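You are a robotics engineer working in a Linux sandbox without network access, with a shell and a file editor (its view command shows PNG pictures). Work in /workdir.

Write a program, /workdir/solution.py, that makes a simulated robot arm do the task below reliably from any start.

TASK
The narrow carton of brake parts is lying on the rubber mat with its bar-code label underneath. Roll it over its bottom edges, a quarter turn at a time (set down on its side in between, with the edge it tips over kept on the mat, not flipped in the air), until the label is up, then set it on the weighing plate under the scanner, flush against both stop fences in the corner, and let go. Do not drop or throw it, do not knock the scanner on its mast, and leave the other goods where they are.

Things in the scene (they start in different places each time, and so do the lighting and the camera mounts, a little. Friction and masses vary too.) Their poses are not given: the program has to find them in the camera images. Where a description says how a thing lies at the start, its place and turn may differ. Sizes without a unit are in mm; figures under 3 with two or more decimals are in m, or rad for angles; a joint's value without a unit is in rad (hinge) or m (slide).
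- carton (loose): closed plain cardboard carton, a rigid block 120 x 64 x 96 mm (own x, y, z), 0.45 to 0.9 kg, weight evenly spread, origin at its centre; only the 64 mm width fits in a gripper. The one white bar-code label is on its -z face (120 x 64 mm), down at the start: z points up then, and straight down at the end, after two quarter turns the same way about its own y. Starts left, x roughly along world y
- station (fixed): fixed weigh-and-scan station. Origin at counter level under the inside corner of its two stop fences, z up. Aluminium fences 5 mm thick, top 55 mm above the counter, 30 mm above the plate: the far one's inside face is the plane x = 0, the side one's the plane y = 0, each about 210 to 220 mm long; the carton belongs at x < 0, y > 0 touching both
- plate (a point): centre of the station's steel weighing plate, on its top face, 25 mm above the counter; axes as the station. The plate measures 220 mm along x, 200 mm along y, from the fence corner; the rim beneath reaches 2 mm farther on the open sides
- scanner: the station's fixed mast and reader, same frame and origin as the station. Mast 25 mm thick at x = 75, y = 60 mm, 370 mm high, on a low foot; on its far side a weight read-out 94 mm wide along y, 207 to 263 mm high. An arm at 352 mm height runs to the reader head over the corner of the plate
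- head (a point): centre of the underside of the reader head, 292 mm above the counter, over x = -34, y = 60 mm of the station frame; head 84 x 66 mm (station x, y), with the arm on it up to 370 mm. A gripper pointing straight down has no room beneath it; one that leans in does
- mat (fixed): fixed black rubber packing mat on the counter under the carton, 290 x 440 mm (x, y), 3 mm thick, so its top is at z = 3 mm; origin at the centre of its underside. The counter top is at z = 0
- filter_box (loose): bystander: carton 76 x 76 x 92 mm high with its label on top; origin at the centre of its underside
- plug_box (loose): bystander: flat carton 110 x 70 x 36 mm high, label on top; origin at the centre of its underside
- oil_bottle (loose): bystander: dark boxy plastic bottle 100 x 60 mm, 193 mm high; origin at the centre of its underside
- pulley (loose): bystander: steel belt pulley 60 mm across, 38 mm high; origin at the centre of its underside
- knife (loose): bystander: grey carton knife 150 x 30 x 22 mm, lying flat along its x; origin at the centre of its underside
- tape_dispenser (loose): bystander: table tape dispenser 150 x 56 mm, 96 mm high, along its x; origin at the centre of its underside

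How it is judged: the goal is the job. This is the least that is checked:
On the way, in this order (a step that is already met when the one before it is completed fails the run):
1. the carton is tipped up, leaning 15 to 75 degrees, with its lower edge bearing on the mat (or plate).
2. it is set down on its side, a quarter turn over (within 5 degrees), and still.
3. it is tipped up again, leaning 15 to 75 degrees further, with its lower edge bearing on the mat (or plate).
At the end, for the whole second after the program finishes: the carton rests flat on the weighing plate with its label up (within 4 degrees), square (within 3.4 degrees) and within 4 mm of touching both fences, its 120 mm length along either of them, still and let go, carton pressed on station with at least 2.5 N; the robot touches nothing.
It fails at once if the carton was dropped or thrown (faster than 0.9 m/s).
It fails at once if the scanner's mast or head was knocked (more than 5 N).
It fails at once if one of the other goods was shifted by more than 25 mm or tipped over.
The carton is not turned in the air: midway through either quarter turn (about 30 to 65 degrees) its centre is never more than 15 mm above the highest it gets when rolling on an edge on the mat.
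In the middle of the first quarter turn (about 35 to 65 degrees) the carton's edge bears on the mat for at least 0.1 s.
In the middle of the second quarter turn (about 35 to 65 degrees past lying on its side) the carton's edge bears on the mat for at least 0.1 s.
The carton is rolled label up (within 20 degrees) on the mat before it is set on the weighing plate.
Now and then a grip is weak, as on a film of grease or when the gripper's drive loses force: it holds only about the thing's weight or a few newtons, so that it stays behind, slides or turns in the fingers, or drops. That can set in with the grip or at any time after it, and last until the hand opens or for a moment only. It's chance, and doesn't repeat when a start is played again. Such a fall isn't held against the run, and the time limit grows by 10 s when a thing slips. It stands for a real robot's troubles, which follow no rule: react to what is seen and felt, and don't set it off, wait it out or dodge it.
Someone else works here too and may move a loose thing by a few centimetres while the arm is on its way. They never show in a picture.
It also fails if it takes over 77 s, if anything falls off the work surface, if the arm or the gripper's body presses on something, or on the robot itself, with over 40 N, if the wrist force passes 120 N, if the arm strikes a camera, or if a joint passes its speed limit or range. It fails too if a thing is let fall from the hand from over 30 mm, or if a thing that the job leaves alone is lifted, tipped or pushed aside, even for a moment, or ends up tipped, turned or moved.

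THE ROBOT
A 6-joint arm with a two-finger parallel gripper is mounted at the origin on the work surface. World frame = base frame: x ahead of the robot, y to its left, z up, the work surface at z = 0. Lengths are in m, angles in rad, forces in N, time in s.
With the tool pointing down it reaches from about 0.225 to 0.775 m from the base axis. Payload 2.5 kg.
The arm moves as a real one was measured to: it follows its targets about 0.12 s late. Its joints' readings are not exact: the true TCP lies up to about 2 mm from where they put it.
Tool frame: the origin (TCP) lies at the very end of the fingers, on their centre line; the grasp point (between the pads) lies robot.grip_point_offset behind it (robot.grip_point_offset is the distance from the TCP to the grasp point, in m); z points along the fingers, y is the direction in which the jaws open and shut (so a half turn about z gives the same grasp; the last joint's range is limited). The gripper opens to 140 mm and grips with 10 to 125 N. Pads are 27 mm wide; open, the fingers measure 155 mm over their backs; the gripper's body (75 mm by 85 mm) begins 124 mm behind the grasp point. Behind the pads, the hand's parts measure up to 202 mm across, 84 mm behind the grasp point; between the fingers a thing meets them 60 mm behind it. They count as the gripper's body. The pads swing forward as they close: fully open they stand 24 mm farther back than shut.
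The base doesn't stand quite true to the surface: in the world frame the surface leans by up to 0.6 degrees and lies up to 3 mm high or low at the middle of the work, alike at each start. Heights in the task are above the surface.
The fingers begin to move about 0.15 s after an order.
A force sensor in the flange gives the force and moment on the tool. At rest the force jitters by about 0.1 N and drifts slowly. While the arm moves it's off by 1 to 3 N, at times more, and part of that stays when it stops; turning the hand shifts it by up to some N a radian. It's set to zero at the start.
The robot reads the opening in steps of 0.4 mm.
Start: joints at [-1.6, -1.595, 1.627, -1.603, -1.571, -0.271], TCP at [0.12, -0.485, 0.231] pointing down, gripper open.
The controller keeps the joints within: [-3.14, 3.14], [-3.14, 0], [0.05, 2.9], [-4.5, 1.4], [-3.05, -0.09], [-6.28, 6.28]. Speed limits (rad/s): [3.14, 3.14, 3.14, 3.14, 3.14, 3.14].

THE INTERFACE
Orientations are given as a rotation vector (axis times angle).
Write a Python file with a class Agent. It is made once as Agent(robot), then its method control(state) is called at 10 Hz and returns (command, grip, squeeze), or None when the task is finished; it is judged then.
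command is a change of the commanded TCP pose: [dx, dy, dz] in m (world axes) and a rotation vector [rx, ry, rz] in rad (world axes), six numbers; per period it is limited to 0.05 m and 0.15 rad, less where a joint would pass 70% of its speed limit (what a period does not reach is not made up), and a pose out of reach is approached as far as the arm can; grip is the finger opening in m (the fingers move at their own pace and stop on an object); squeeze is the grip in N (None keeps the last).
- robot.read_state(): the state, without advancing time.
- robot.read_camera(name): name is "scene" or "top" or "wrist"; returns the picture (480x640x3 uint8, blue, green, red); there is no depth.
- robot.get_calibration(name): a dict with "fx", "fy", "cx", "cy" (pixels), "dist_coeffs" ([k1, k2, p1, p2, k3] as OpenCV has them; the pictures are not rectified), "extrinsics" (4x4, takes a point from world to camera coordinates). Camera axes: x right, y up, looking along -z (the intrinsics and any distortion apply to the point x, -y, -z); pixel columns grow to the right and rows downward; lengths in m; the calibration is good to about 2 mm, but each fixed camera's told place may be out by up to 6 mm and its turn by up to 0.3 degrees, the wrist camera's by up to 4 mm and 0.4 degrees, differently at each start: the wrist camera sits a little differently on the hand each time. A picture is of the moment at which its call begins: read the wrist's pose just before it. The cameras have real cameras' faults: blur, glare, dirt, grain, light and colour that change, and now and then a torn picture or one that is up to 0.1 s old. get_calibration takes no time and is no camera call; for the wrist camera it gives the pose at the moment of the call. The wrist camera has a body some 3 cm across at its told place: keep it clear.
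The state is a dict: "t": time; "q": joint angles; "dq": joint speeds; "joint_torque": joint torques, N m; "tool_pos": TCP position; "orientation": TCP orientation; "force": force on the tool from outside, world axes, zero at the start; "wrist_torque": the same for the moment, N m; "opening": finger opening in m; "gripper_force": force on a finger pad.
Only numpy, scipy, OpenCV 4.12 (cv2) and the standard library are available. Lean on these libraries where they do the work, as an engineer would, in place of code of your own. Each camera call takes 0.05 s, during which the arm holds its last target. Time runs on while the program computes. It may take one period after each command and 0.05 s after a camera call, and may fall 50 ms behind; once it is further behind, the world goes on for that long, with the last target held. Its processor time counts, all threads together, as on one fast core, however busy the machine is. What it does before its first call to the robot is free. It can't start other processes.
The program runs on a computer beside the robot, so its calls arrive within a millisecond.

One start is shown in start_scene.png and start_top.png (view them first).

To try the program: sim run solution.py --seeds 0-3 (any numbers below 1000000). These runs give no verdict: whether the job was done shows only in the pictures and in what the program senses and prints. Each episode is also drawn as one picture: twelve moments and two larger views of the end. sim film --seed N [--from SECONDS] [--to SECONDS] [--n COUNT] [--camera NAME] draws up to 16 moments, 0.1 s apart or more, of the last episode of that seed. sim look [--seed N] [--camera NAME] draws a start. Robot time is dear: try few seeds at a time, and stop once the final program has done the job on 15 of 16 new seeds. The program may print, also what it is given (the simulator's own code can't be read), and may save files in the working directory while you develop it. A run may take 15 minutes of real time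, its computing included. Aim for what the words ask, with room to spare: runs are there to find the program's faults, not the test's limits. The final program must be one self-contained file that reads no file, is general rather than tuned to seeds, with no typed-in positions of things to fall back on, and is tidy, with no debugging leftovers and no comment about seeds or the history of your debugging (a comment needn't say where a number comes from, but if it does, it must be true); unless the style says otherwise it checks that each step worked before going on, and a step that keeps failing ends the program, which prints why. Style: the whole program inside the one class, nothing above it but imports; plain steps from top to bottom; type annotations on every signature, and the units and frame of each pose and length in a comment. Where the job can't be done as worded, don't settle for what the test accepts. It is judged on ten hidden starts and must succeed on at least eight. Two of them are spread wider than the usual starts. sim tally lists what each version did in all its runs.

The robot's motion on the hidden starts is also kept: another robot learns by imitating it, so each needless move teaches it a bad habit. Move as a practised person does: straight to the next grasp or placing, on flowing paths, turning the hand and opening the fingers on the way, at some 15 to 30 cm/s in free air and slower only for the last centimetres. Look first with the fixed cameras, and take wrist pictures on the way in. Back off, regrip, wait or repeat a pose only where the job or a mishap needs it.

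View /workdir/start_scene.png

View /workdir/start_top.png

```bash
cd /workdir; ls -la; sim --help; sim run --help; sim look --help; sim film --help; nproc; python3 -c "import cv2,scipy,numpy,sys;print(cv2.__version__,scipy.__version__,numpy.__version__,sys.version)"
```

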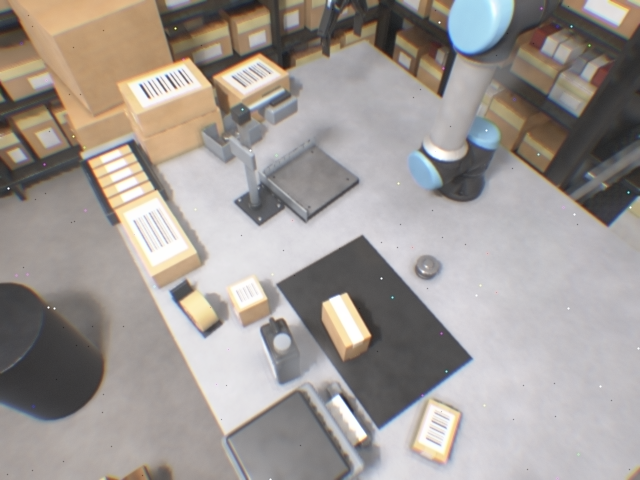

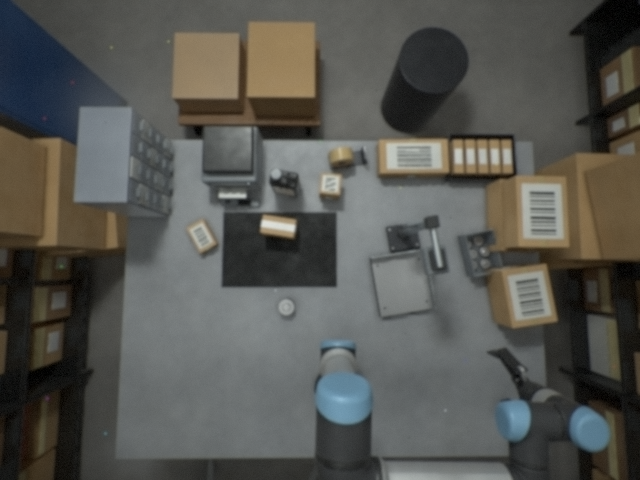

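```text
total 752
drwxr-xr-x  3 agent agent   4096 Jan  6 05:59 .
drwxr-xr-x 23 root  root    4096 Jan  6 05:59 ..
drwxr-xr-x  2 agent agent   4096 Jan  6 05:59 pics
-rw-r--r--  1 agent agent 387654 Jan  1  1970 start_scene.png
-rw-r--r--  1 agent agent 367340 Jan  1  1970 start_top.png
usage: sim [-h] {run,look,film,tally} ...

positional arguments:
  {run,look,film,tally}

options:
  -h, --help            show this help message and exit
usage: sim run [-h] [--seeds SEEDS] [--film] program

positional arguments:
  program

options:
  -h, --help     show this help message and exit
  --seeds SEEDS
  --film
usage: sim look [-h] [--seed SEED] [--camera CAMERA]

options:
  -h, --help       show this help message and exit
  --seed SEED
  --camera CAMERA
usage: sim film [-h] [--seed SEED] [--from START] [--to STOP] [--n N]
                [--camera CAMERA]

options:
  -h, --help       show this help message and exit
  --seed SEED
  --from START
  --to STOP
  --n N
  --camera CAMERA
4
4.12.0 1.16.1 2.3.5 3.13.15 (main, Aug  5 2026, 12:25:43) [GCC 15.3.0]
```

```bash
cd /workdir; for s in 0 1 2; do for c in scene top wrist; do sim look --seed $s --camera $c; done; done; ls pics
mkdir -p data
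cat > probe.py <<'E'
import numpy as np, cv2, pickle, time, os
class Agent:
    def __init__(s, robot):
        s.r=robot
        print([a for a in dir(robot) if not a.startswith('_')], robot.grip_point_offset)
    def control(s, st):
        d={'st':st}
        for c in ('scene','top','wrist'):
            d[c]=([s.r.read_camera(c) for _ in range(3)], s.r.get_calibration(c))
            print(c,d[c][1])
        print(st)
        pickle.dump(d,open('/workdir/data/probe_%d.pkl'%time.time_ns(),'wb'))
        return None
E
sim run probe.py --seeds 0; ls data; sim tally
```

```text
picture: /workdir/pics/look_1.png
picture: /workdir/pics/look_2.png
picture: /workdir/pics/look_3.png
picture: /workdir/pics/look_4.png
picture: /workdir/pics/look_5.png
picture: /workdir/pics/look_6.png
picture: /workdir/pics/look_7.png
picture: /workdir/pics/look_8.png
picture: /workdir/pics/look_9.png
look_1.png
look_2.png
look_3.png
look_4.png
look_5.png
look_6.png
look_7.png
look_8.png
look_9.png
seed 0: ran (1.75 s)
  peaks (forces smoothed over 0.04 s; joint_speed as a share of its limit): {'wrist_N': 0.02, 'joint_speed': 0.0}
  printed:
    ['IKError', 'get_calibration', 'grip_point_offset', 'read_camera', 'read_state'] 0.0188
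    scene {'fx': 436.26, 'fy': 435.13, 'cx': 310.1, 'cy': 241.93, 'dist_coeffs': array([-0.05142,  0.05377, -0.00019,  0.00067, -0.01749]), 'extrinsics': array([[-0.80816155,  0.58884243,  0.01181115,  0.41051327],
           [-0.49717403, -0.69282715,  0.52231076,  0.22906714],
           [ 0.31574182,  0.41623928,  0.85267342, -1.35660344],
           [ 0.        ,  0.        ,  0.        ,  1.        ]])}
    top {'fx': 346.9866666666667, 'fy': 346.9866666666667, 'cx': 322.06, 'cy': 235.42, 'dist_coeffs': array([0., 0., 0., 0., 0.]), 'extrinsics': array([[-0.00733631, -0.99996141, -0.00483374,  0.05134753],
           [ 0.99303871, -0.00785363,  0.11752631, -0.58818593],
           [-0.11755974, -0.00393789,  0.993058  , -1.25339907],
           [ 0.        ,  0.        ,  0.        ,  1.        ]])}
    wrist {'fx': 487.08666666666664, 'fy': 487.08666666666664, 'cx': 324.47333333333336, 'cy': 232.35333333333332, 'dist_coeffs': array([0., 0., 0., 0., 0.]), 'extrinsics': array([[-9.70916580e-01, -2.39416493e-01, -8.58711298e-04,
             2.24323247e-02],
           [ 2.32952704e-01, -9.43863641e-01, -2.34210302e-01,
            -4.56205757e-01],
           [ 5.52633028e-02, -2.27598704e-01,  9.72185578e-01,
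            -5.78396616e-01],
           [ 0.00000000e+00,  0.00000000e+00,  0.00000000e+00,
             1.00000000e+00]])}
    {'t': 0.0, 'q': array([-1.60032 , -1.594512,  1.627224, -1.6035  , -1.5708  , -0.271344]), 'dq': array([ 0.00181401, -0.00041192, -0.00261923, -0.00213338, -0.00225392,
           -0.00051827]), 'joint_torque': array([-4.53208780e-02, -2.22189876e+01, -2.37078011e+01, -2.71276055e+00,
           -1.71317910e-02,  2.51110315e-02]), 'tool_pos': array([ 0.11972058, -0.48545484,  0.23119284]), 'orientation': array([-2.47316064e+00,  1.93727964e+00,  1.24034605e-05]), 'force': array([0., 0., 0.]), 'wrist_torque': array([-2.76109733e-05, -3.88495216e-04,  2.35004796e-04]), 'gripper_force': 0.0, 'opening': 0.139875}
1 run
probe_1799215785046610698.pkl
version 1, probe.py: 1 runs, on seeds 0; peak wrist force 0 N, highest fall 0 mm, largest shift of a thing to be left alone 0 mm
The program as it stands hasn't run.
```

```bash
cd /workdir; python3 -c "
import cv2,numpy as np
im=[cv2.imread(f'pics/look_{i}.png') for i in range(1,10)]
print(im[0].shape)
cv2.imwrite('m.png',np.vstack([np.hstack(im[i*3:i*3+3]) for i in range(3)]))"
```

View /workdir/m.png

```text
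(480, 640, 3)
```

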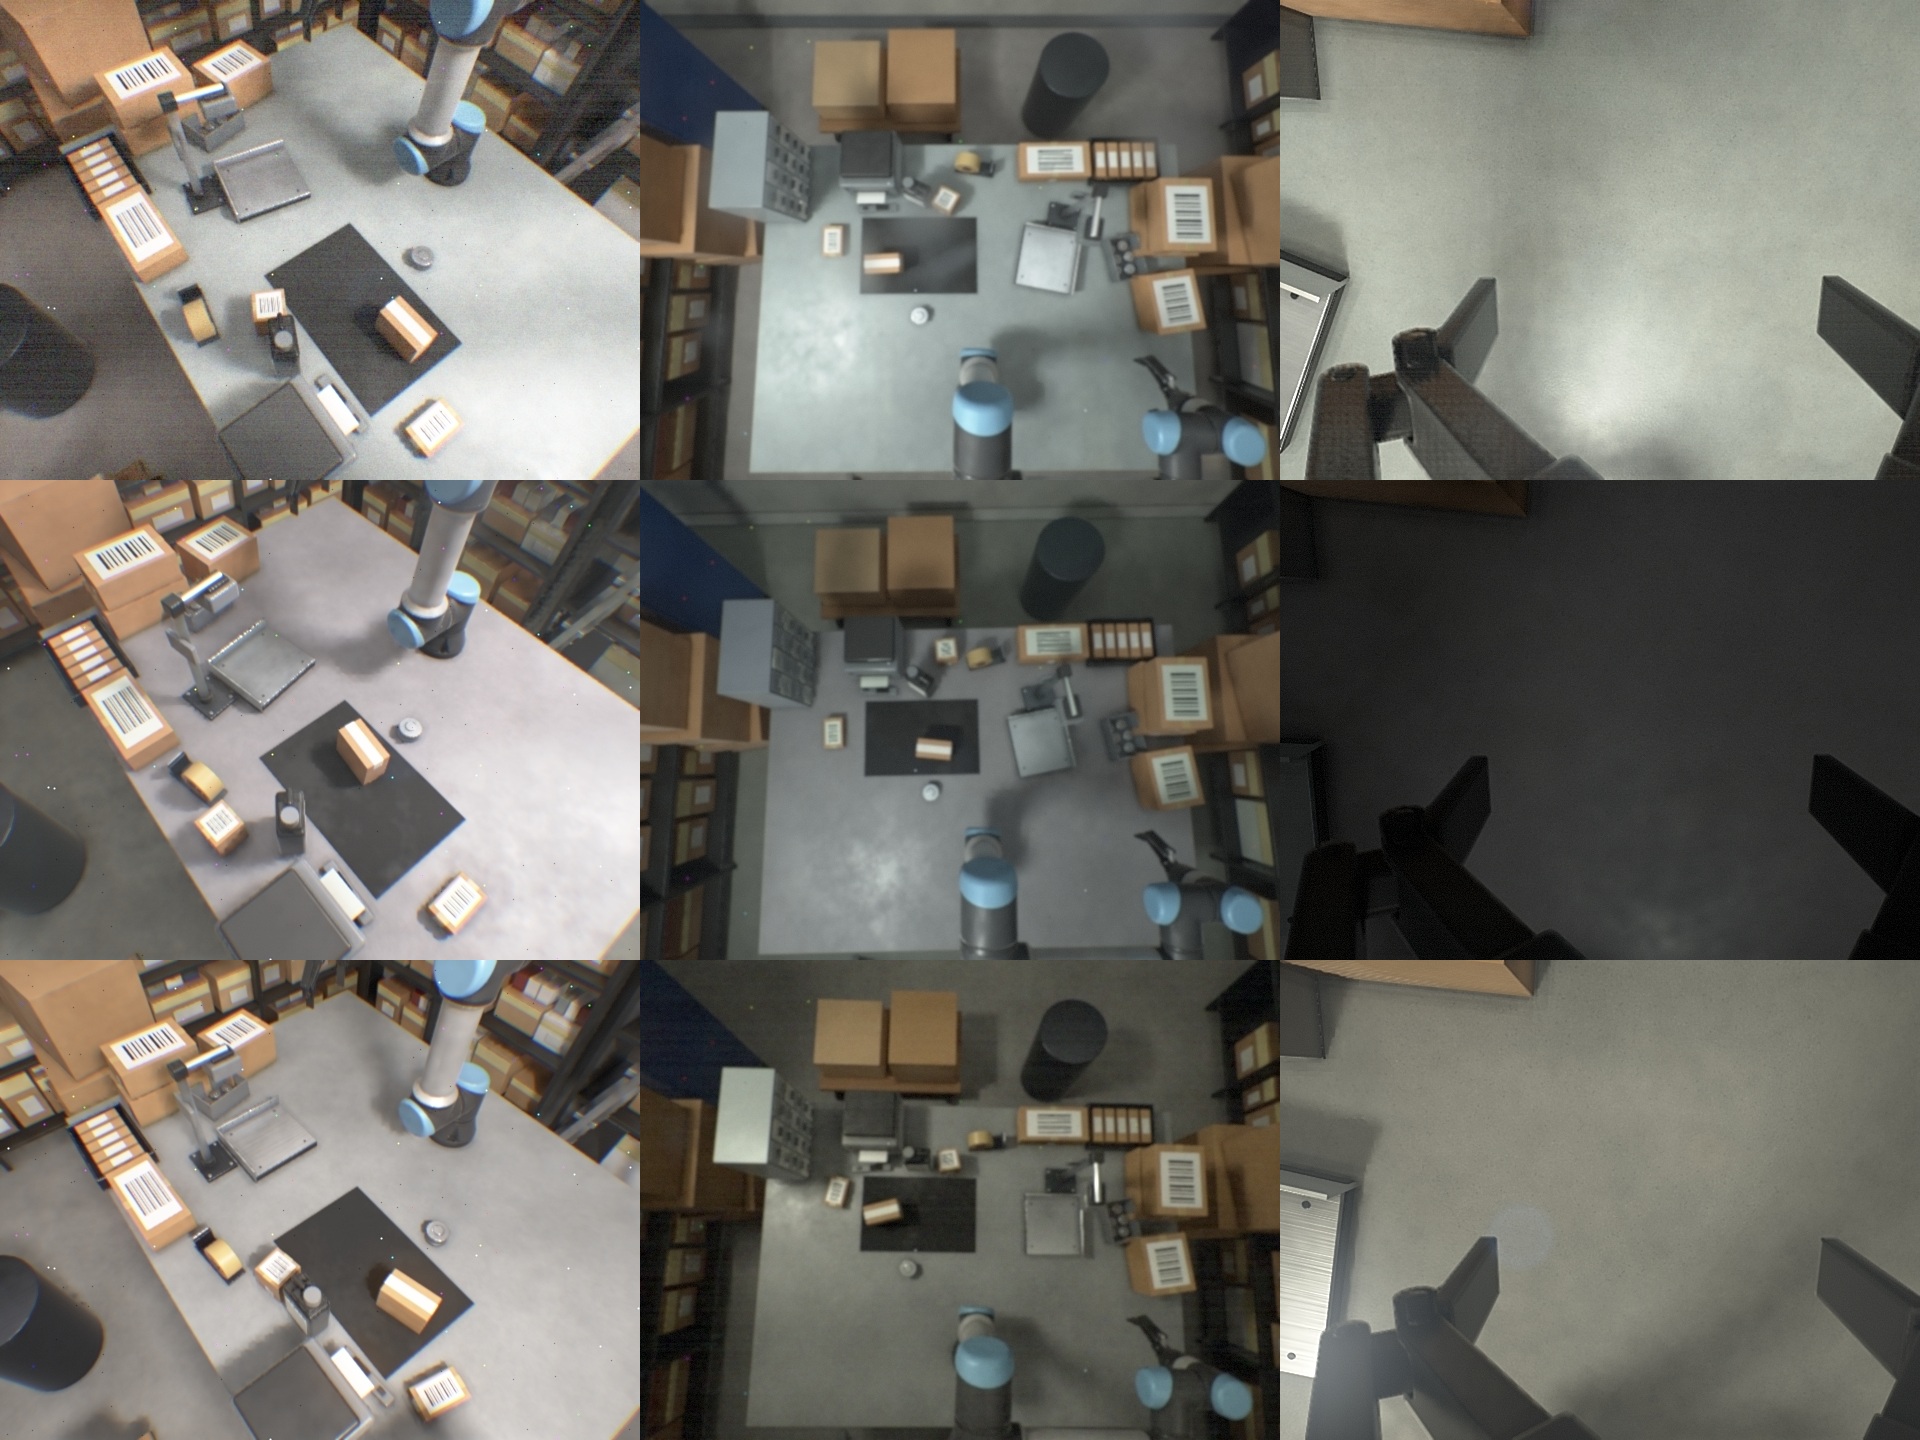

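```bash
cd /workdir; sed -i '/print/d; s/range(3)/range(2)/' probe.py; sim run probe.py --seeds 1-9 | grep seed
cat > lib.py <<'E'
import numpy as np, cv2, pickle, glob
from scipy.spatial.transform import Rotation as R
D=[pickle.load(open(f,'rb')) for f in sorted(glob.glob('/workdir/data/probe_*.pkl'))]
def proj(c,P):
    E=c['extrinsics'];p=(np.asarray(P,float).reshape(-1,3)@E[:3,:3].T+E[:3,3])*[1,-1,-1]
    x,y=p[:,0]/p[:,2],p[:,1]/p[:,2];k1,k2,p1,p2,k3=c['dist_coeffs'];r=x*x+y*y;f=1+r*(k1+r*(k2+r*k3))
    return np.c_[c['fx']*(x*f+2*p1*x*y+p2*(r+2*x*x))+c['cx'],c['fy']*(y*f+2*p2*x*y+p1*(r+2*y*y))+c['cy']]
def ortho(im,c,x0,x1,y0,y1,z,res):
    X,Y=np.meshgrid(np.arange(x1,x0,-res),np.arange(y1,y0,-res),indexing='ij')
    uv=proj(c,np.c_[X.ravel(),Y.ravel(),np.full(X.size,z)]).reshape(*X.shape,2).astype('f4')
    return cv2.remap(im,uv,None,cv2.INTER_CUBIC)
E
python3 -c "
from lib import *
for d in D:
    st=d['st'];T=np.eye(4);T[:3,:3]=R.from_rotvec(st['orientation']).as_matrix();T[:3,3]=st['tool_pos']
    M=np.linalg.inv(d['wrist'][1]['extrinsics']@T)
    print(M[:3,3].round(4),[np.linalg.inv(d[c][1]['extrinsics'])[:3,3].round(3) for c in ('scene','top')],[int(i.mean()) for i in d['wrist'][0]])
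print(M.round(3),T.round(3))
cv2.imwrite('m.png',np.vstack([np.hstack([ortho(d['top'][0][0],d['top'][1],0.1,0.95,-0.6,0.8,0,0.0022) for d in D[i:i+3]]) for i in (1,4,7)]))
cv2.imwrite('m2.png',np.vstack([np.hstack([ortho(d[c][0][0],d[c][1],0.2,0.65,-0.5,-0.05,0.025,0.0012) for d in D[i:i+5]]) for i in (0,5) for c in ('top','scene')]))
"
```

View /workdir/m.png

View /workdir/m2.png

```text
seed 1: ran (1.6 s)
seed 2: ran (1.6 s)
seed 3: ran (1.6 s)
seed 4: ran (1.6 s)
seed 5: ran (1.6 s)
seed 6: ran (1.6 s)
seed 7: ran (1.6 s)
seed 8: ran (1.6 s)
seed 9: ran (1.6 s)
[ 0.079  -0.022  -0.2243] [array([0.874, 0.482, 1.032]), array([0.437, 0.042, 1.314])] [150, 146, 156]
[ 0.079  -0.022  -0.2243] [array([0.893, 0.488, 1.018]), array([0.431, 0.069, 1.341])] [118, 114]
[ 0.079  -0.022  -0.2243] [array([0.877, 0.46 , 0.994]), array([0.42 , 0.052, 1.335])] [40, 40]
[ 0.079  -0.022  -0.2243] [array([0.893, 0.472, 1.019]), array([0.444, 0.052, 1.341])] [69, 85]
[ 0.079  -0.022  -0.2243] [array([0.89 , 0.498, 1.019]), array([0.421, 0.039, 1.339])] [102, 115]
[ 0.079  -0.022  -0.2243] [array([0.88 , 0.47 , 1.018]), array([0.43 , 0.064, 1.326])] [39, 39]
[ 0.079  -0.022  -0.2243] [array([0.876, 0.476, 1.025]), array([0.457, 0.038, 1.329])] [141, 125]
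[ 0.079  -0.022  -0.2243] [array([0.868, 0.465, 0.993]), array([0.416, 0.043, 1.319])] [66, 95]
[ 0.079  -0.022  -0.2243] [array([0.907, 0.481, 0.993]), array([0.452, 0.061, 1.331])] [105, 90]
[ 0.079  -0.022  -0.2243] [array([0.882, 0.489, 1.005]), array([0.43 , 0.051, 1.34 ])] [115, 126]
[[-0.     0.972  0.234  0.079]
 [ 1.    -0.     0.001 -0.022]
 [ 0.001  0.234 -0.972 -0.224]
 [ 0.     0.     0.     1.   ]] [[ 0.239 -0.971 -0.     0.12 ]
 [-0.971 -0.239  0.    -0.485]
 [-0.     0.    -1.     0.231]
 [ 0.     0.     0.     1.   ]]
```

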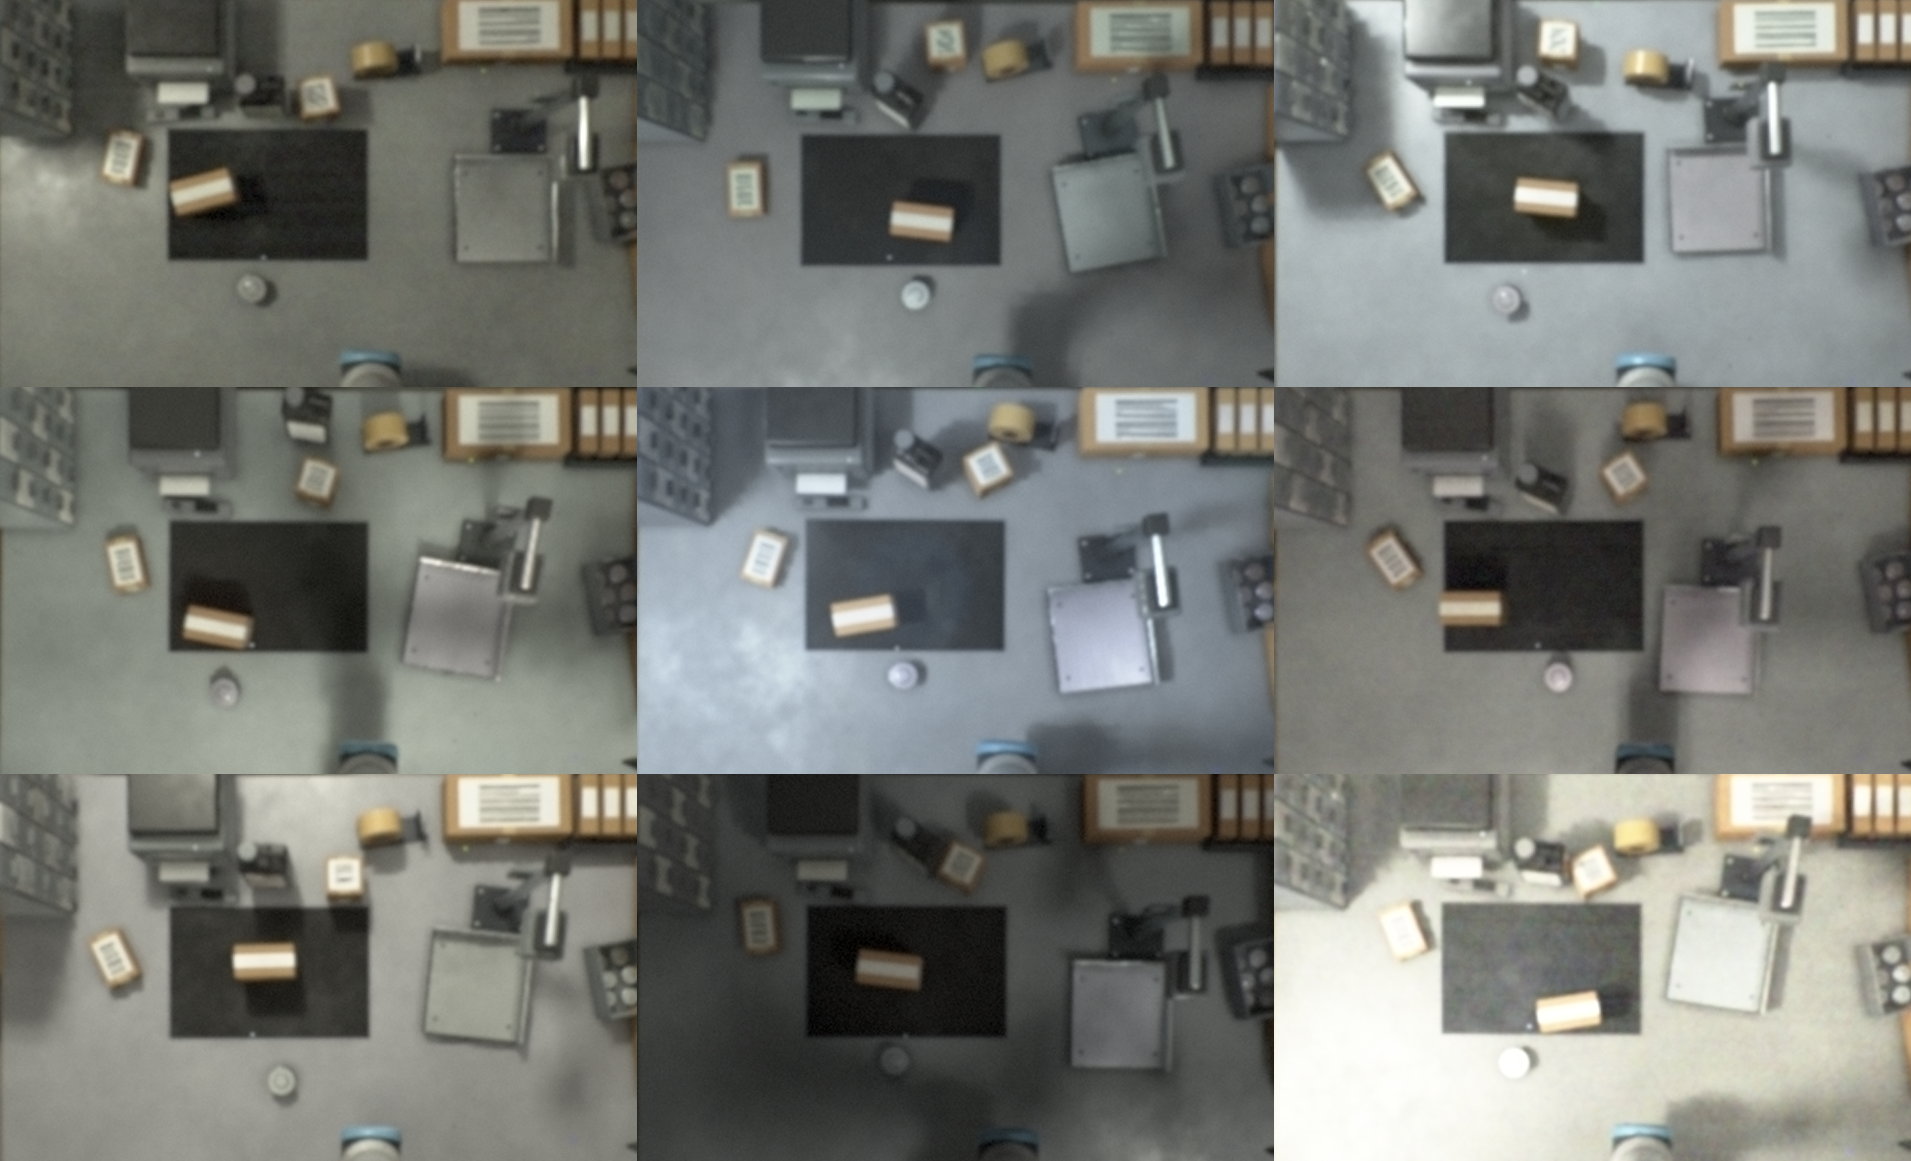

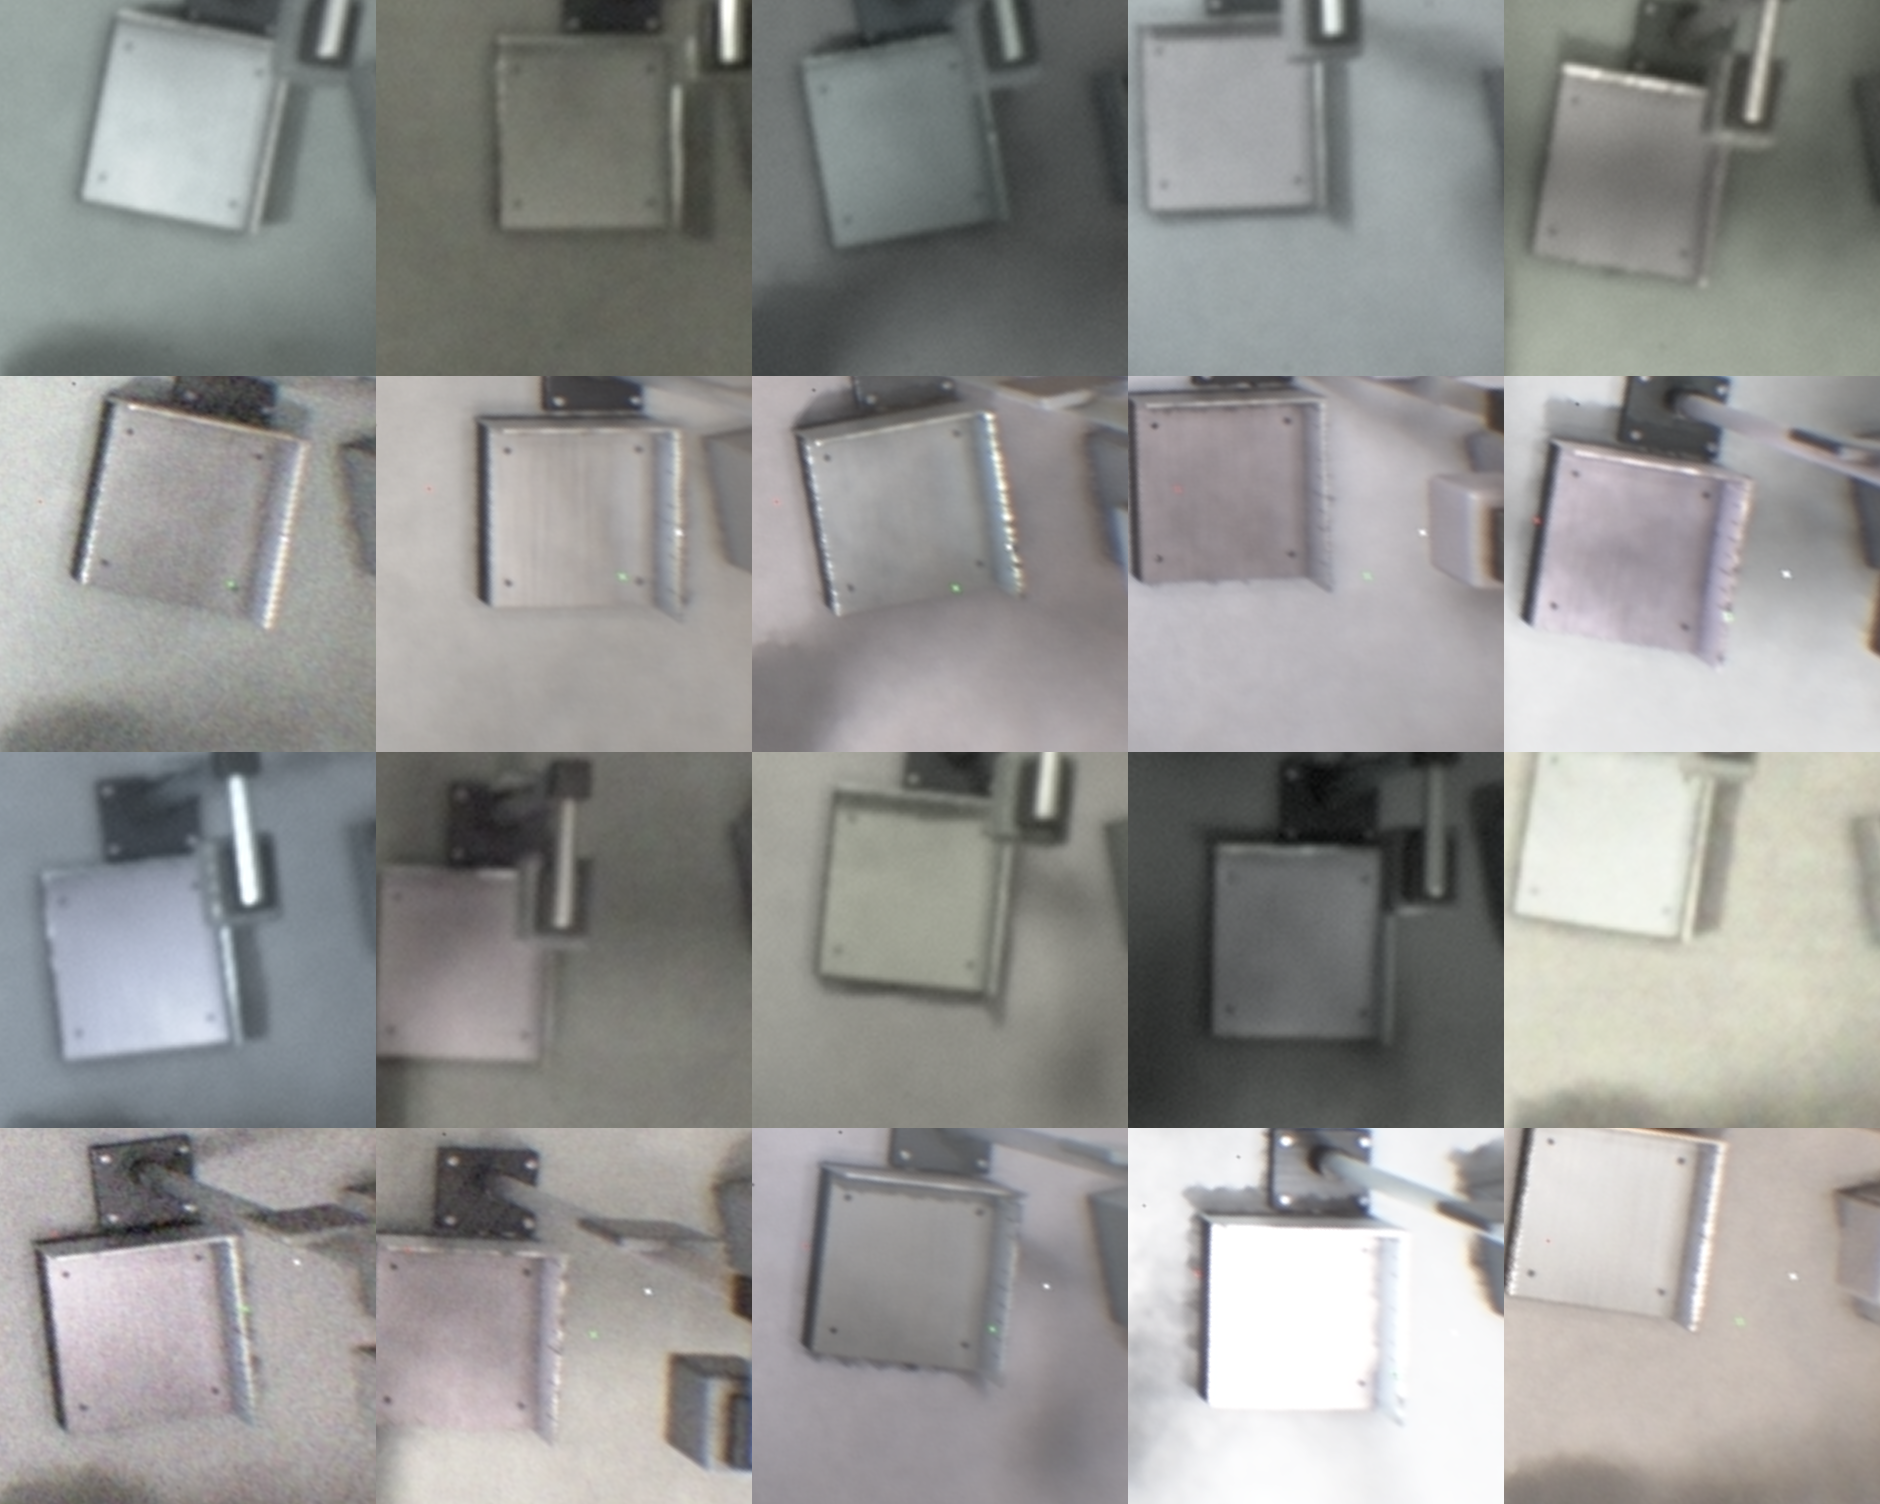

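```bash
cd /workdir; cat > geo.py <<'E'
from lib import *
S={0:[(130,432),(258,457),(104,562)],1:[(510,449),(638,449),(508,583)],2:[(827,458),(956,434),(850,588)],3:[(1155,426),(1288,421),(1158,558)],4:[(1574,473),(1705,495),(1554,605)],
5:[(65,1274),(198,1259),(82,1407)],7:[(848,1197),(979,1212),(833,1330)],9:[(1550,1141),(1681,1161),(1531,1273)]}
M=np.array([(-.03,.18),(-.03,.02),(-.19,.18)])
out={}
acc={}
for k,p in S.items():
    p=np.array(p)%376;W=np.c_[.65-p[:,1]*.0012,-.05-p[:,0]*.0012]
    a=(M-M.mean(0))@[1,1j];b=(W-W.mean(0))@[1,1j];z=(b*a.conj()).sum()/(abs(a)**2).sum();y=np.angle(z)
    Rz=R.from_euler('z',y).as_matrix();o=W.mean(0)-Rz[:2,:2]@M.mean(0);print(k,o.round(4),np.degrees(y).round(2),abs(z).round(3));out[k]=(*o,y)
    T=np.eye(4);T[:3,:3]=Rz;T[:2,3]=o
    for c in ('scene','top'):
        cal=dict(D[k][c][1]);cal['extrinsics']=cal['extrinsics']@T
        for zz in (.025,.008):
            im=ortho(np.mean(D[k][c][0],0).astype('f4'),cal,-.28,.2,-.08,.28,zz,.0006)
            acc.setdefault((c,zz),[]).append(im/im.mean()*140)
pickle.dump(out,open('data/st_ref.pkl','wb'))
t=[]
for k,v in acc.items():
    im=np.clip(np.mean(v,0),0,255).astype('u1')
    for x in np.arange(-.25,.2,.05):
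        for y in np.arange(-.05,.28,.05): cv2.circle(im,(round((.28-y)/.0006),round((.2-x)/.0006)),2,(0,0,255) if abs(x)+abs(y)>1e-6 else (0,255,0),-1)
    t.append(im)
cv2.imwrite('m.png',np.hstack(t[:3]))
E
python3 geo.py
```

View /workdir/m.png

```text
0 [ 0.5786 -0.387 ] -10.95 0.987
1 [ 0.5926 -0.3875] 0.22 0.986
2 [ 0.614  -0.3104] 10.37 0.989
3 [ 0.6261 -0.2611] 1.62 0.998
4 [ 0.5345 -0.3165] -9.0 0.995
5 [ 0.5255 -0.3038] 6.89 1.001
7 [ 0.577  -0.3466] -6.27 0.996
9 [ 0.6377 -0.2874] -8.34 0.995
```

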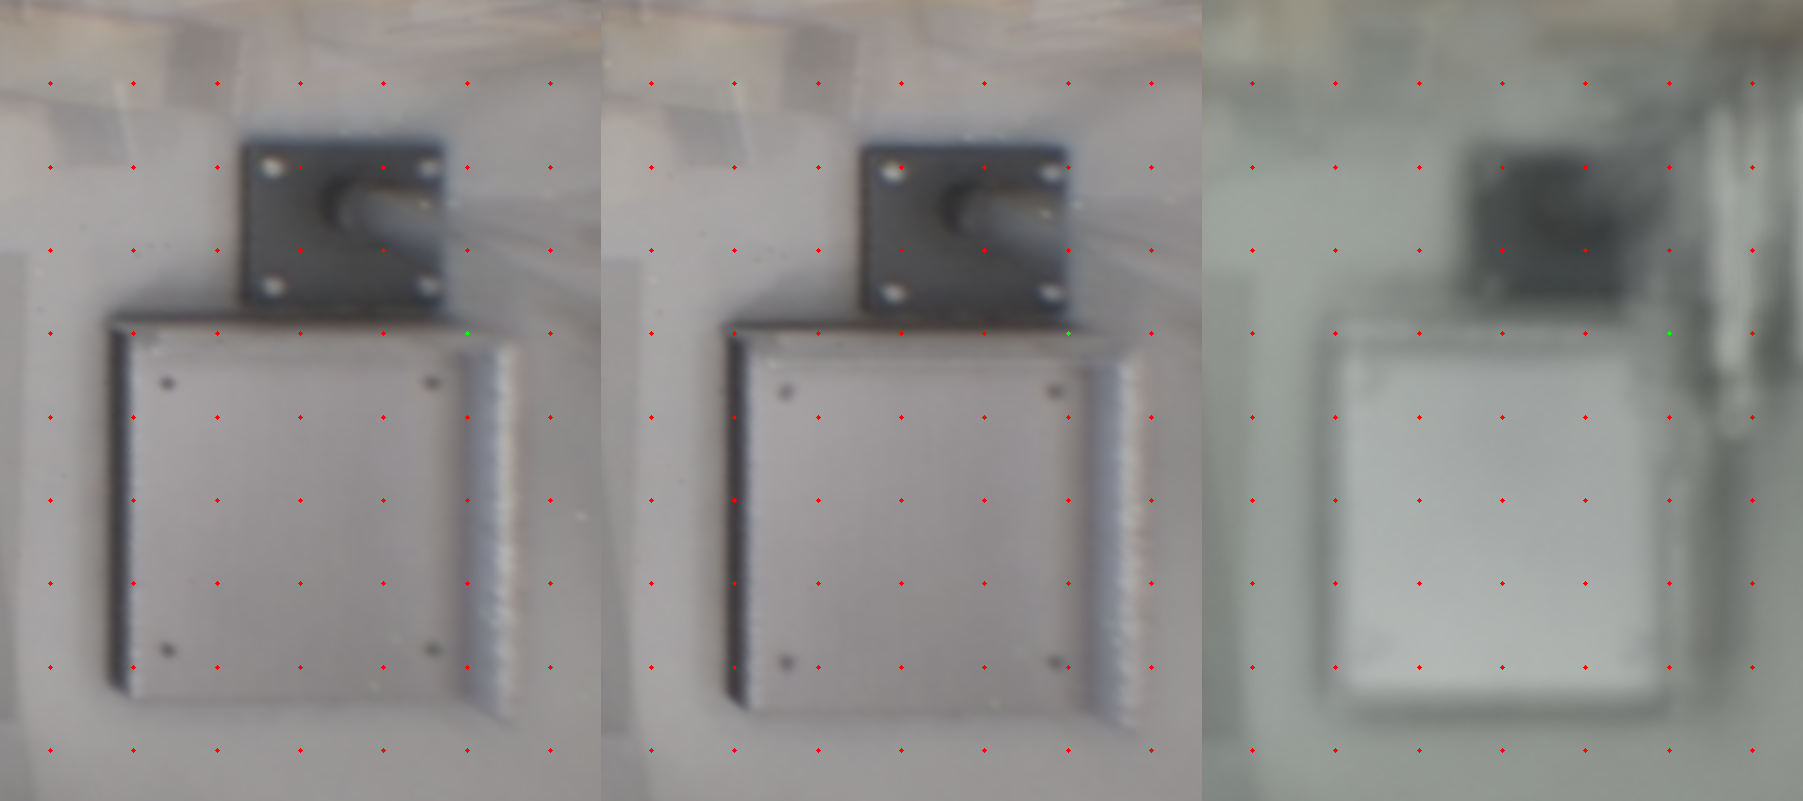

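```bash
cd /workdir; cat > vis.py <<'E'
import cv2
import numpy as np
from scipy.ndimage import map_coordinates
from scipy.optimize import minimize
from scipy.spatial.transform import Rotation


class Vis:
    HALF = np.array([0.060, 0.032, 0.048])
    MAT_HALF = np.array([0.145, 0.220])
    MAT_TOP = 0.003
    PLATE_TOP = 0.025

    @staticmethod
    def pose(position=(0, 0, 0), yaw=0.0, pitch=0.0):
        out = np.eye(4)
        out[:3, :3] = Rotation.from_euler("ZY", [yaw, pitch]).as_matrix()
        out[:3, 3] = position
        return out

    @staticmethod
    def apply(matrix, points):
        return np.asarray(points) @ matrix[:3, :3].T + matrix[:3, 3]

    def project(self, view, points):
        rays = self.apply(view["matrix"], points)
        return rays[..., :2] / np.maximum(rays[..., 2:], 1e-3)

    def make_view(self, name, image, cal):
        inner = np.array([[cal["fx"], 0, cal["cx"]], [0, cal["fy"], cal["cy"]], [0, 0, 1]])
        if np.any(cal["dist_coeffs"]):
            image = cv2.undistort(image, inner, np.asarray(cal["dist_coeffs"]))
        outer = np.asarray(cal["extrinsics"])
        return {"name": name, "image": image, "eye": np.linalg.inv(outer)[:3, 3], "focal": cal["fx"],
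                "matrix": inner @ np.diag([1, -1, -1]) @ outer[:3]}

    @staticmethod
    def log_grey(view):
        grey = cv2.cvtColor(view["image"], cv2.COLOR_BGR2GRAY).astype(np.float32)
        return np.log(cv2.GaussianBlur(grey, (0, 0), 0.7) + 8)

    CELL = 0.004
    def plan_view(self, view, image, low, high, height):
        grid = np.array([[self.CELL, 0, low[0]], [0, self.CELL, low[1]], [0, 0, height], [0, 0, 1]])
        size = tuple(int(n) for n in (np.subtract(high, low) / self.CELL))
        return cv2.warpPerspective(image, view["matrix"] @ grid, size, borderMode=cv2.BORDER_REPLICATE,
                                   flags=cv2.INTER_LINEAR | cv2.WARP_INVERSE_MAP)

    def match(self, plan, low, patches, yaws):
        radius = int(max(np.hypot(max(abs(p[0]), abs(p[1])), max(abs(p[2]), abs(p[3]))) for p in patches) / self.CELL) + 2
        ticks = np.arange(-radius, radius + 1) * self.CELL
        x, y = np.meshgrid(ticks, ticks)
        pattern = np.full(x.shape, np.nan, np.float32)
        for x0, x1, y0, y1, value in patches:
            pattern[(x >= x0) & (x <= x1) & (y >= y0) & (y <= y1)] = value
        pattern = np.nan_to_num(pattern - np.nanmean(pattern))
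        pattern /= np.abs(pattern).sum() / 2
        found = []
        for yaw in yaws:
            turned = cv2.warpAffine(pattern, cv2.getRotationMatrix2D((radius, radius), -np.degrees(yaw), 1), pattern.shape)
            _, score, _, cell = cv2.minMaxLoc(cv2.filter2D(plan, -1, turned, borderType=cv2.BORDER_REPLICATE))
            found.append((score, *(np.add(low, np.multiply(cell, self.CELL))), yaw))
        return max(found)

    def polish(self, view, guess, light, dark):
        grey = self.log_grey(view)
        points = np.stack([light, dark])
        unit = np.array([0.004, 0.004, 0.02])
        def cost(step):
            x, y, yaw = guess + step * unit
            pixels = self.project(view, self.apply(self.pose((x, y, 0), yaw), points))
            level = map_coordinates(grey, [pixels[..., 1], pixels[..., 0]], order=1, mode="nearest")
            return -np.tanh((level[0] - level[1]) / 0.8).mean()
        start = min((np.array([i, j, 0.0]) for i in range(-3, 4) for j in range(-3, 4)), key=cost)
        best = minimize(cost, start, method="Nelder-Mead", options={"initial_simplex": start + np.eye(4, 3), "xatol": 0.05, "fatol": 1})
        return guess + best.x * unit, -best.fun

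    def find_mat(self, views):
        low, high = (0.1, -0.7), (0.9, 0.7)
        plans = [self.plan_view(v, self.log_grey(v), low, high, self.MAT_TOP) for v in views]
        dark = np.mean([np.clip(np.median(p) - p, 0, 0.7) for p in plans], axis=0)
        a, b = self.MAT_HALF
        return self.match(dark, low, [(-a - .02, a + .02, -b - .02, b + .02, -1), (-a, a, -b, b, 1), (-a + .02, a - .02, -b + .02, b - .02, 0)], np.radians(np.arange(-10, 11, 2)))

    def find_station(self, views):
        low, high = (0.15, -0.7), (0.9, 0.3)
        plans = [self.plan_view(v, self.log_grey(v), low, high, 0.012) for v in views]
        thin = np.mean([np.clip(cv2.morphologyEx(p, cv2.MORPH_BLACKHAT, np.ones((7, 7))), 0, 0.3) for p in plans], axis=0)
        wide = np.mean([np.clip(cv2.GaussianBlur(p, (0, 0), 15) - p, -0.1, 0.3) for p in plans], axis=0)
        patches = [(-0.245, 0.03, -0.02, 0.225, 0), (0, 0.13, -0.02, 0.14, 0), (-0.227, -0.217, 0, 0.2, 1), (-0.22, 0.005, 0.196, 0.208, 2),
                   (0.01, 0.11, 0.0, 0.12, 0.5)]
        score, *guess = self.match(thin + wide, low, patches, np.radians(np.arange(-36, 37, 3)))
        out = []
        for v in views:
            light, dark = [], []
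            def add(a, b, n, *offs):
                for o in offs:
                    p = np.linspace(a, b, n); dark.append(p); light.append(p + o)
            for x in (-0.19, -0.03):
                for y in (0.02, 0.18):
                    add((x, y, .025), (x, y, .025), 4, (.008, 0, 0), (-.008, 0, 0), (0, .008, 0), (0, -.008, 0))
            add((.106, .06, .002), (.106, .115, .002), 5, (.008, 0, 0))
            add((.02, .116, .002), (.105, .116, .002), 5, (0, .008, 0))
            if v["name"] == "scene":
                add((-.21, .202, .011), (-.01, .202, .011), 20, (0, .011, 0), (0, -.011, 0))
            else:
                add((-.21, .202, .015), (-.01, .202, .015), 20, (0, .008, 0), (0, -.008, 0))
                add((-.222, .01, .02), (-.222, .19, .02), 20, (.008, 0, 0), (-.008, 0, 0))
            out.append(self.polish(v, np.array(guess), np.vstack(light), np.vstack(dark)))
        return score, guess, out
E
cat > t1.py <<'E'
from lib import *
from vis import Vis
import time
np.set_printoptions(precision=4,suppress=True,linewidth=200)
cv2.setNumThreads(1)
V=Vis();ref=pickle.load(open('data/st_ref.pkl','rb'))
u=np.array([1000,1000,57.3])
for k,d in enumerate(D):
  for j in (0,1):
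    t=time.process_time();vs=[V.make_view(c,d[c][0][j],d[c][1]) for c in ('scene','top')]
    m=V.find_mat(vs);s,g,o=V.find_station(vs);r=np.array(ref.get(k,o[0][0]))
    print(k,np.array(m),round(s,2),((g-r)*u).round(1),[(((p-r)*u).round(1),round(float(q),2)) for p,q in o],round(time.process_time()-t,2))
E
python3 t1.py
```

```text
0 [0.3623 0.512  0.212  0.    ] 0.36 [ 3.4  3.  -1.1] [(array([ 0.8, -0.3,  0.1]), 0.36), (array([ 7.9,  2.6, -0.5]), 0.13)] 0.94
0 [0.3789 0.512  0.212  0.    ] 0.36 [ 3.4  3.  -1.1] [(array([ 0.7, -0.4,  0.1]), 0.36), (array([ 7.4,  2.4, -0.6]), 0.13)] 0.8
1 [0.4627 0.52   0.216  0.    ] 0.34 [-2.6 -0.5 -0.2] [(array([0.7, 1.5, 0.6]), 0.36), (array([ 3.2, -8.7,  0.2]), 0.11)] 0.79
1 [0.4638 0.52   0.216  0.    ] 0.34 [-2.6 -0.5 -0.2] [(array([0.7, 1.5, 0.6]), 0.36), (array([ 3.3, -8.3,  0.4]), 0.11)] 0.72
2 [0.4201 0.516  0.216  0.    ] 0.28 [-12.    6.4   1.6] [(array([1.8, 0.9, 0.3]), 0.31), (array([-11.4,   5.6,   0.2]), 0.11)] 0.7
2 [0.4159 0.516  0.216  0.    ] 0.28 [-12.    6.4   1.6] [(array([1.7, 0.8, 0.3]), 0.31), (array([-11.2,   5.3,   0.2]), 0.11)] 0.65
3 [0.5154 0.516  0.208  0.    ] 0.27 [-4.1  1.1  1.4] [(array([1.8, 0.6, 0.6]), 0.38), (array([-6.3, -5.4, -0.2]), 0.11)] 0.73
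3 [0.514 0.516 0.208 0.   ] 0.27 [-4.1  1.1  1.4] [(array([1.9, 0.6, 0.6]), 0.38), (array([-6.4, -5.4, -0.2]), 0.12)] 0.85
4 [0.4795 0.512  0.208  0.    ] 0.31 [-0.5  4.5  0. ] [(array([-0.8, -1.1, -0.4]), 0.37), (array([-5.7,  0.8, -0.9]), 0.11)] 0.78
4 [0.477 0.512 0.208 0.   ] 0.31 [-0.5  4.5  0. ] [(array([-0.8, -1.1, -0.4]), 0.36), (array([-5.6,  0.5, -1. ]), 0.11)] 0.73
5 [0.4526 0.516  0.208  0.    ] 0.3 [-11.5   3.8  -0.9] [(array([1.9, 0.8, 0.5]), 0.4), (array([-6.3,  5.4,  0. ]), 0.11)] 0.74
5 [0.453 0.516 0.208 0.   ] 0.3 [-11.5   3.8  -0.9] [(array([2.1, 1. , 0.5]), 0.39), (array([-6.2,  5.3,  0.1]), 0.11)] 0.92
6 [0.4578 0.516  0.208  0.    ] 0.32 [-11.5   3.3  -0.5] [(array([0., 0., 0.]), 0.36), (array([-10.3,  -1.4,  -0.1]), 0.1)] 0.89
6 [0.4558 0.516  0.208  0.    ] 0.32 [-15.5   3.3  -0.5] [(array([0., 0., 0.]), 0.36), (array([-10.4,  -1.4,  -0.1]), 0.1)] 0.81
7 [0.4603 0.512  0.212  0.    ] 0.35 [-3.   2.6  0.3] [(array([-0.1, -0.3,  0.2]), 0.31), (array([ 0.8, -4.4,  0. ]), 0.14)] 0.82
7 [0.4618 0.512  0.212  0.    ] 0.35 [-3.   2.6  0.3] [(array([-0.1, -0.3,  0.2]), 0.31), (array([ 0.9, -5. , -0. ]), 0.14)] 0.85
8 [0.509 0.52  0.212 0.   ] 0.37 [-13.2   8.3   0.8] [(array([0., 0., 0.]), 0.27), (array([-10.9,  -0.3,  -0.2]), 0.14)] 0.78
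8 [0.494 0.52  0.212 0.   ] 0.37 [-13.1   8.3   0.8] [(array([0., 0., 0.]), 0.27), (array([-11.7,  -0.6,  -0.5]), 0.14)] 0.7
9 [0.3774 0.516  0.212  0.    ] 0.31 [ 0.3  3.4 -0.7] [(array([ 0.3, -0.2, -0.3]), 0.4), (array([ 4.9, -3.4, -0.5]), 0.09)] 0.75
9 [0.3828 0.516  0.212  0.    ] 0.31 [ 0.3  3.4 -0.7] [(array([ 0.3, -0.2, -0.3]), 0.41), (array([ 4.9, -3.4, -0.4]), 0.09)] 0.93
```

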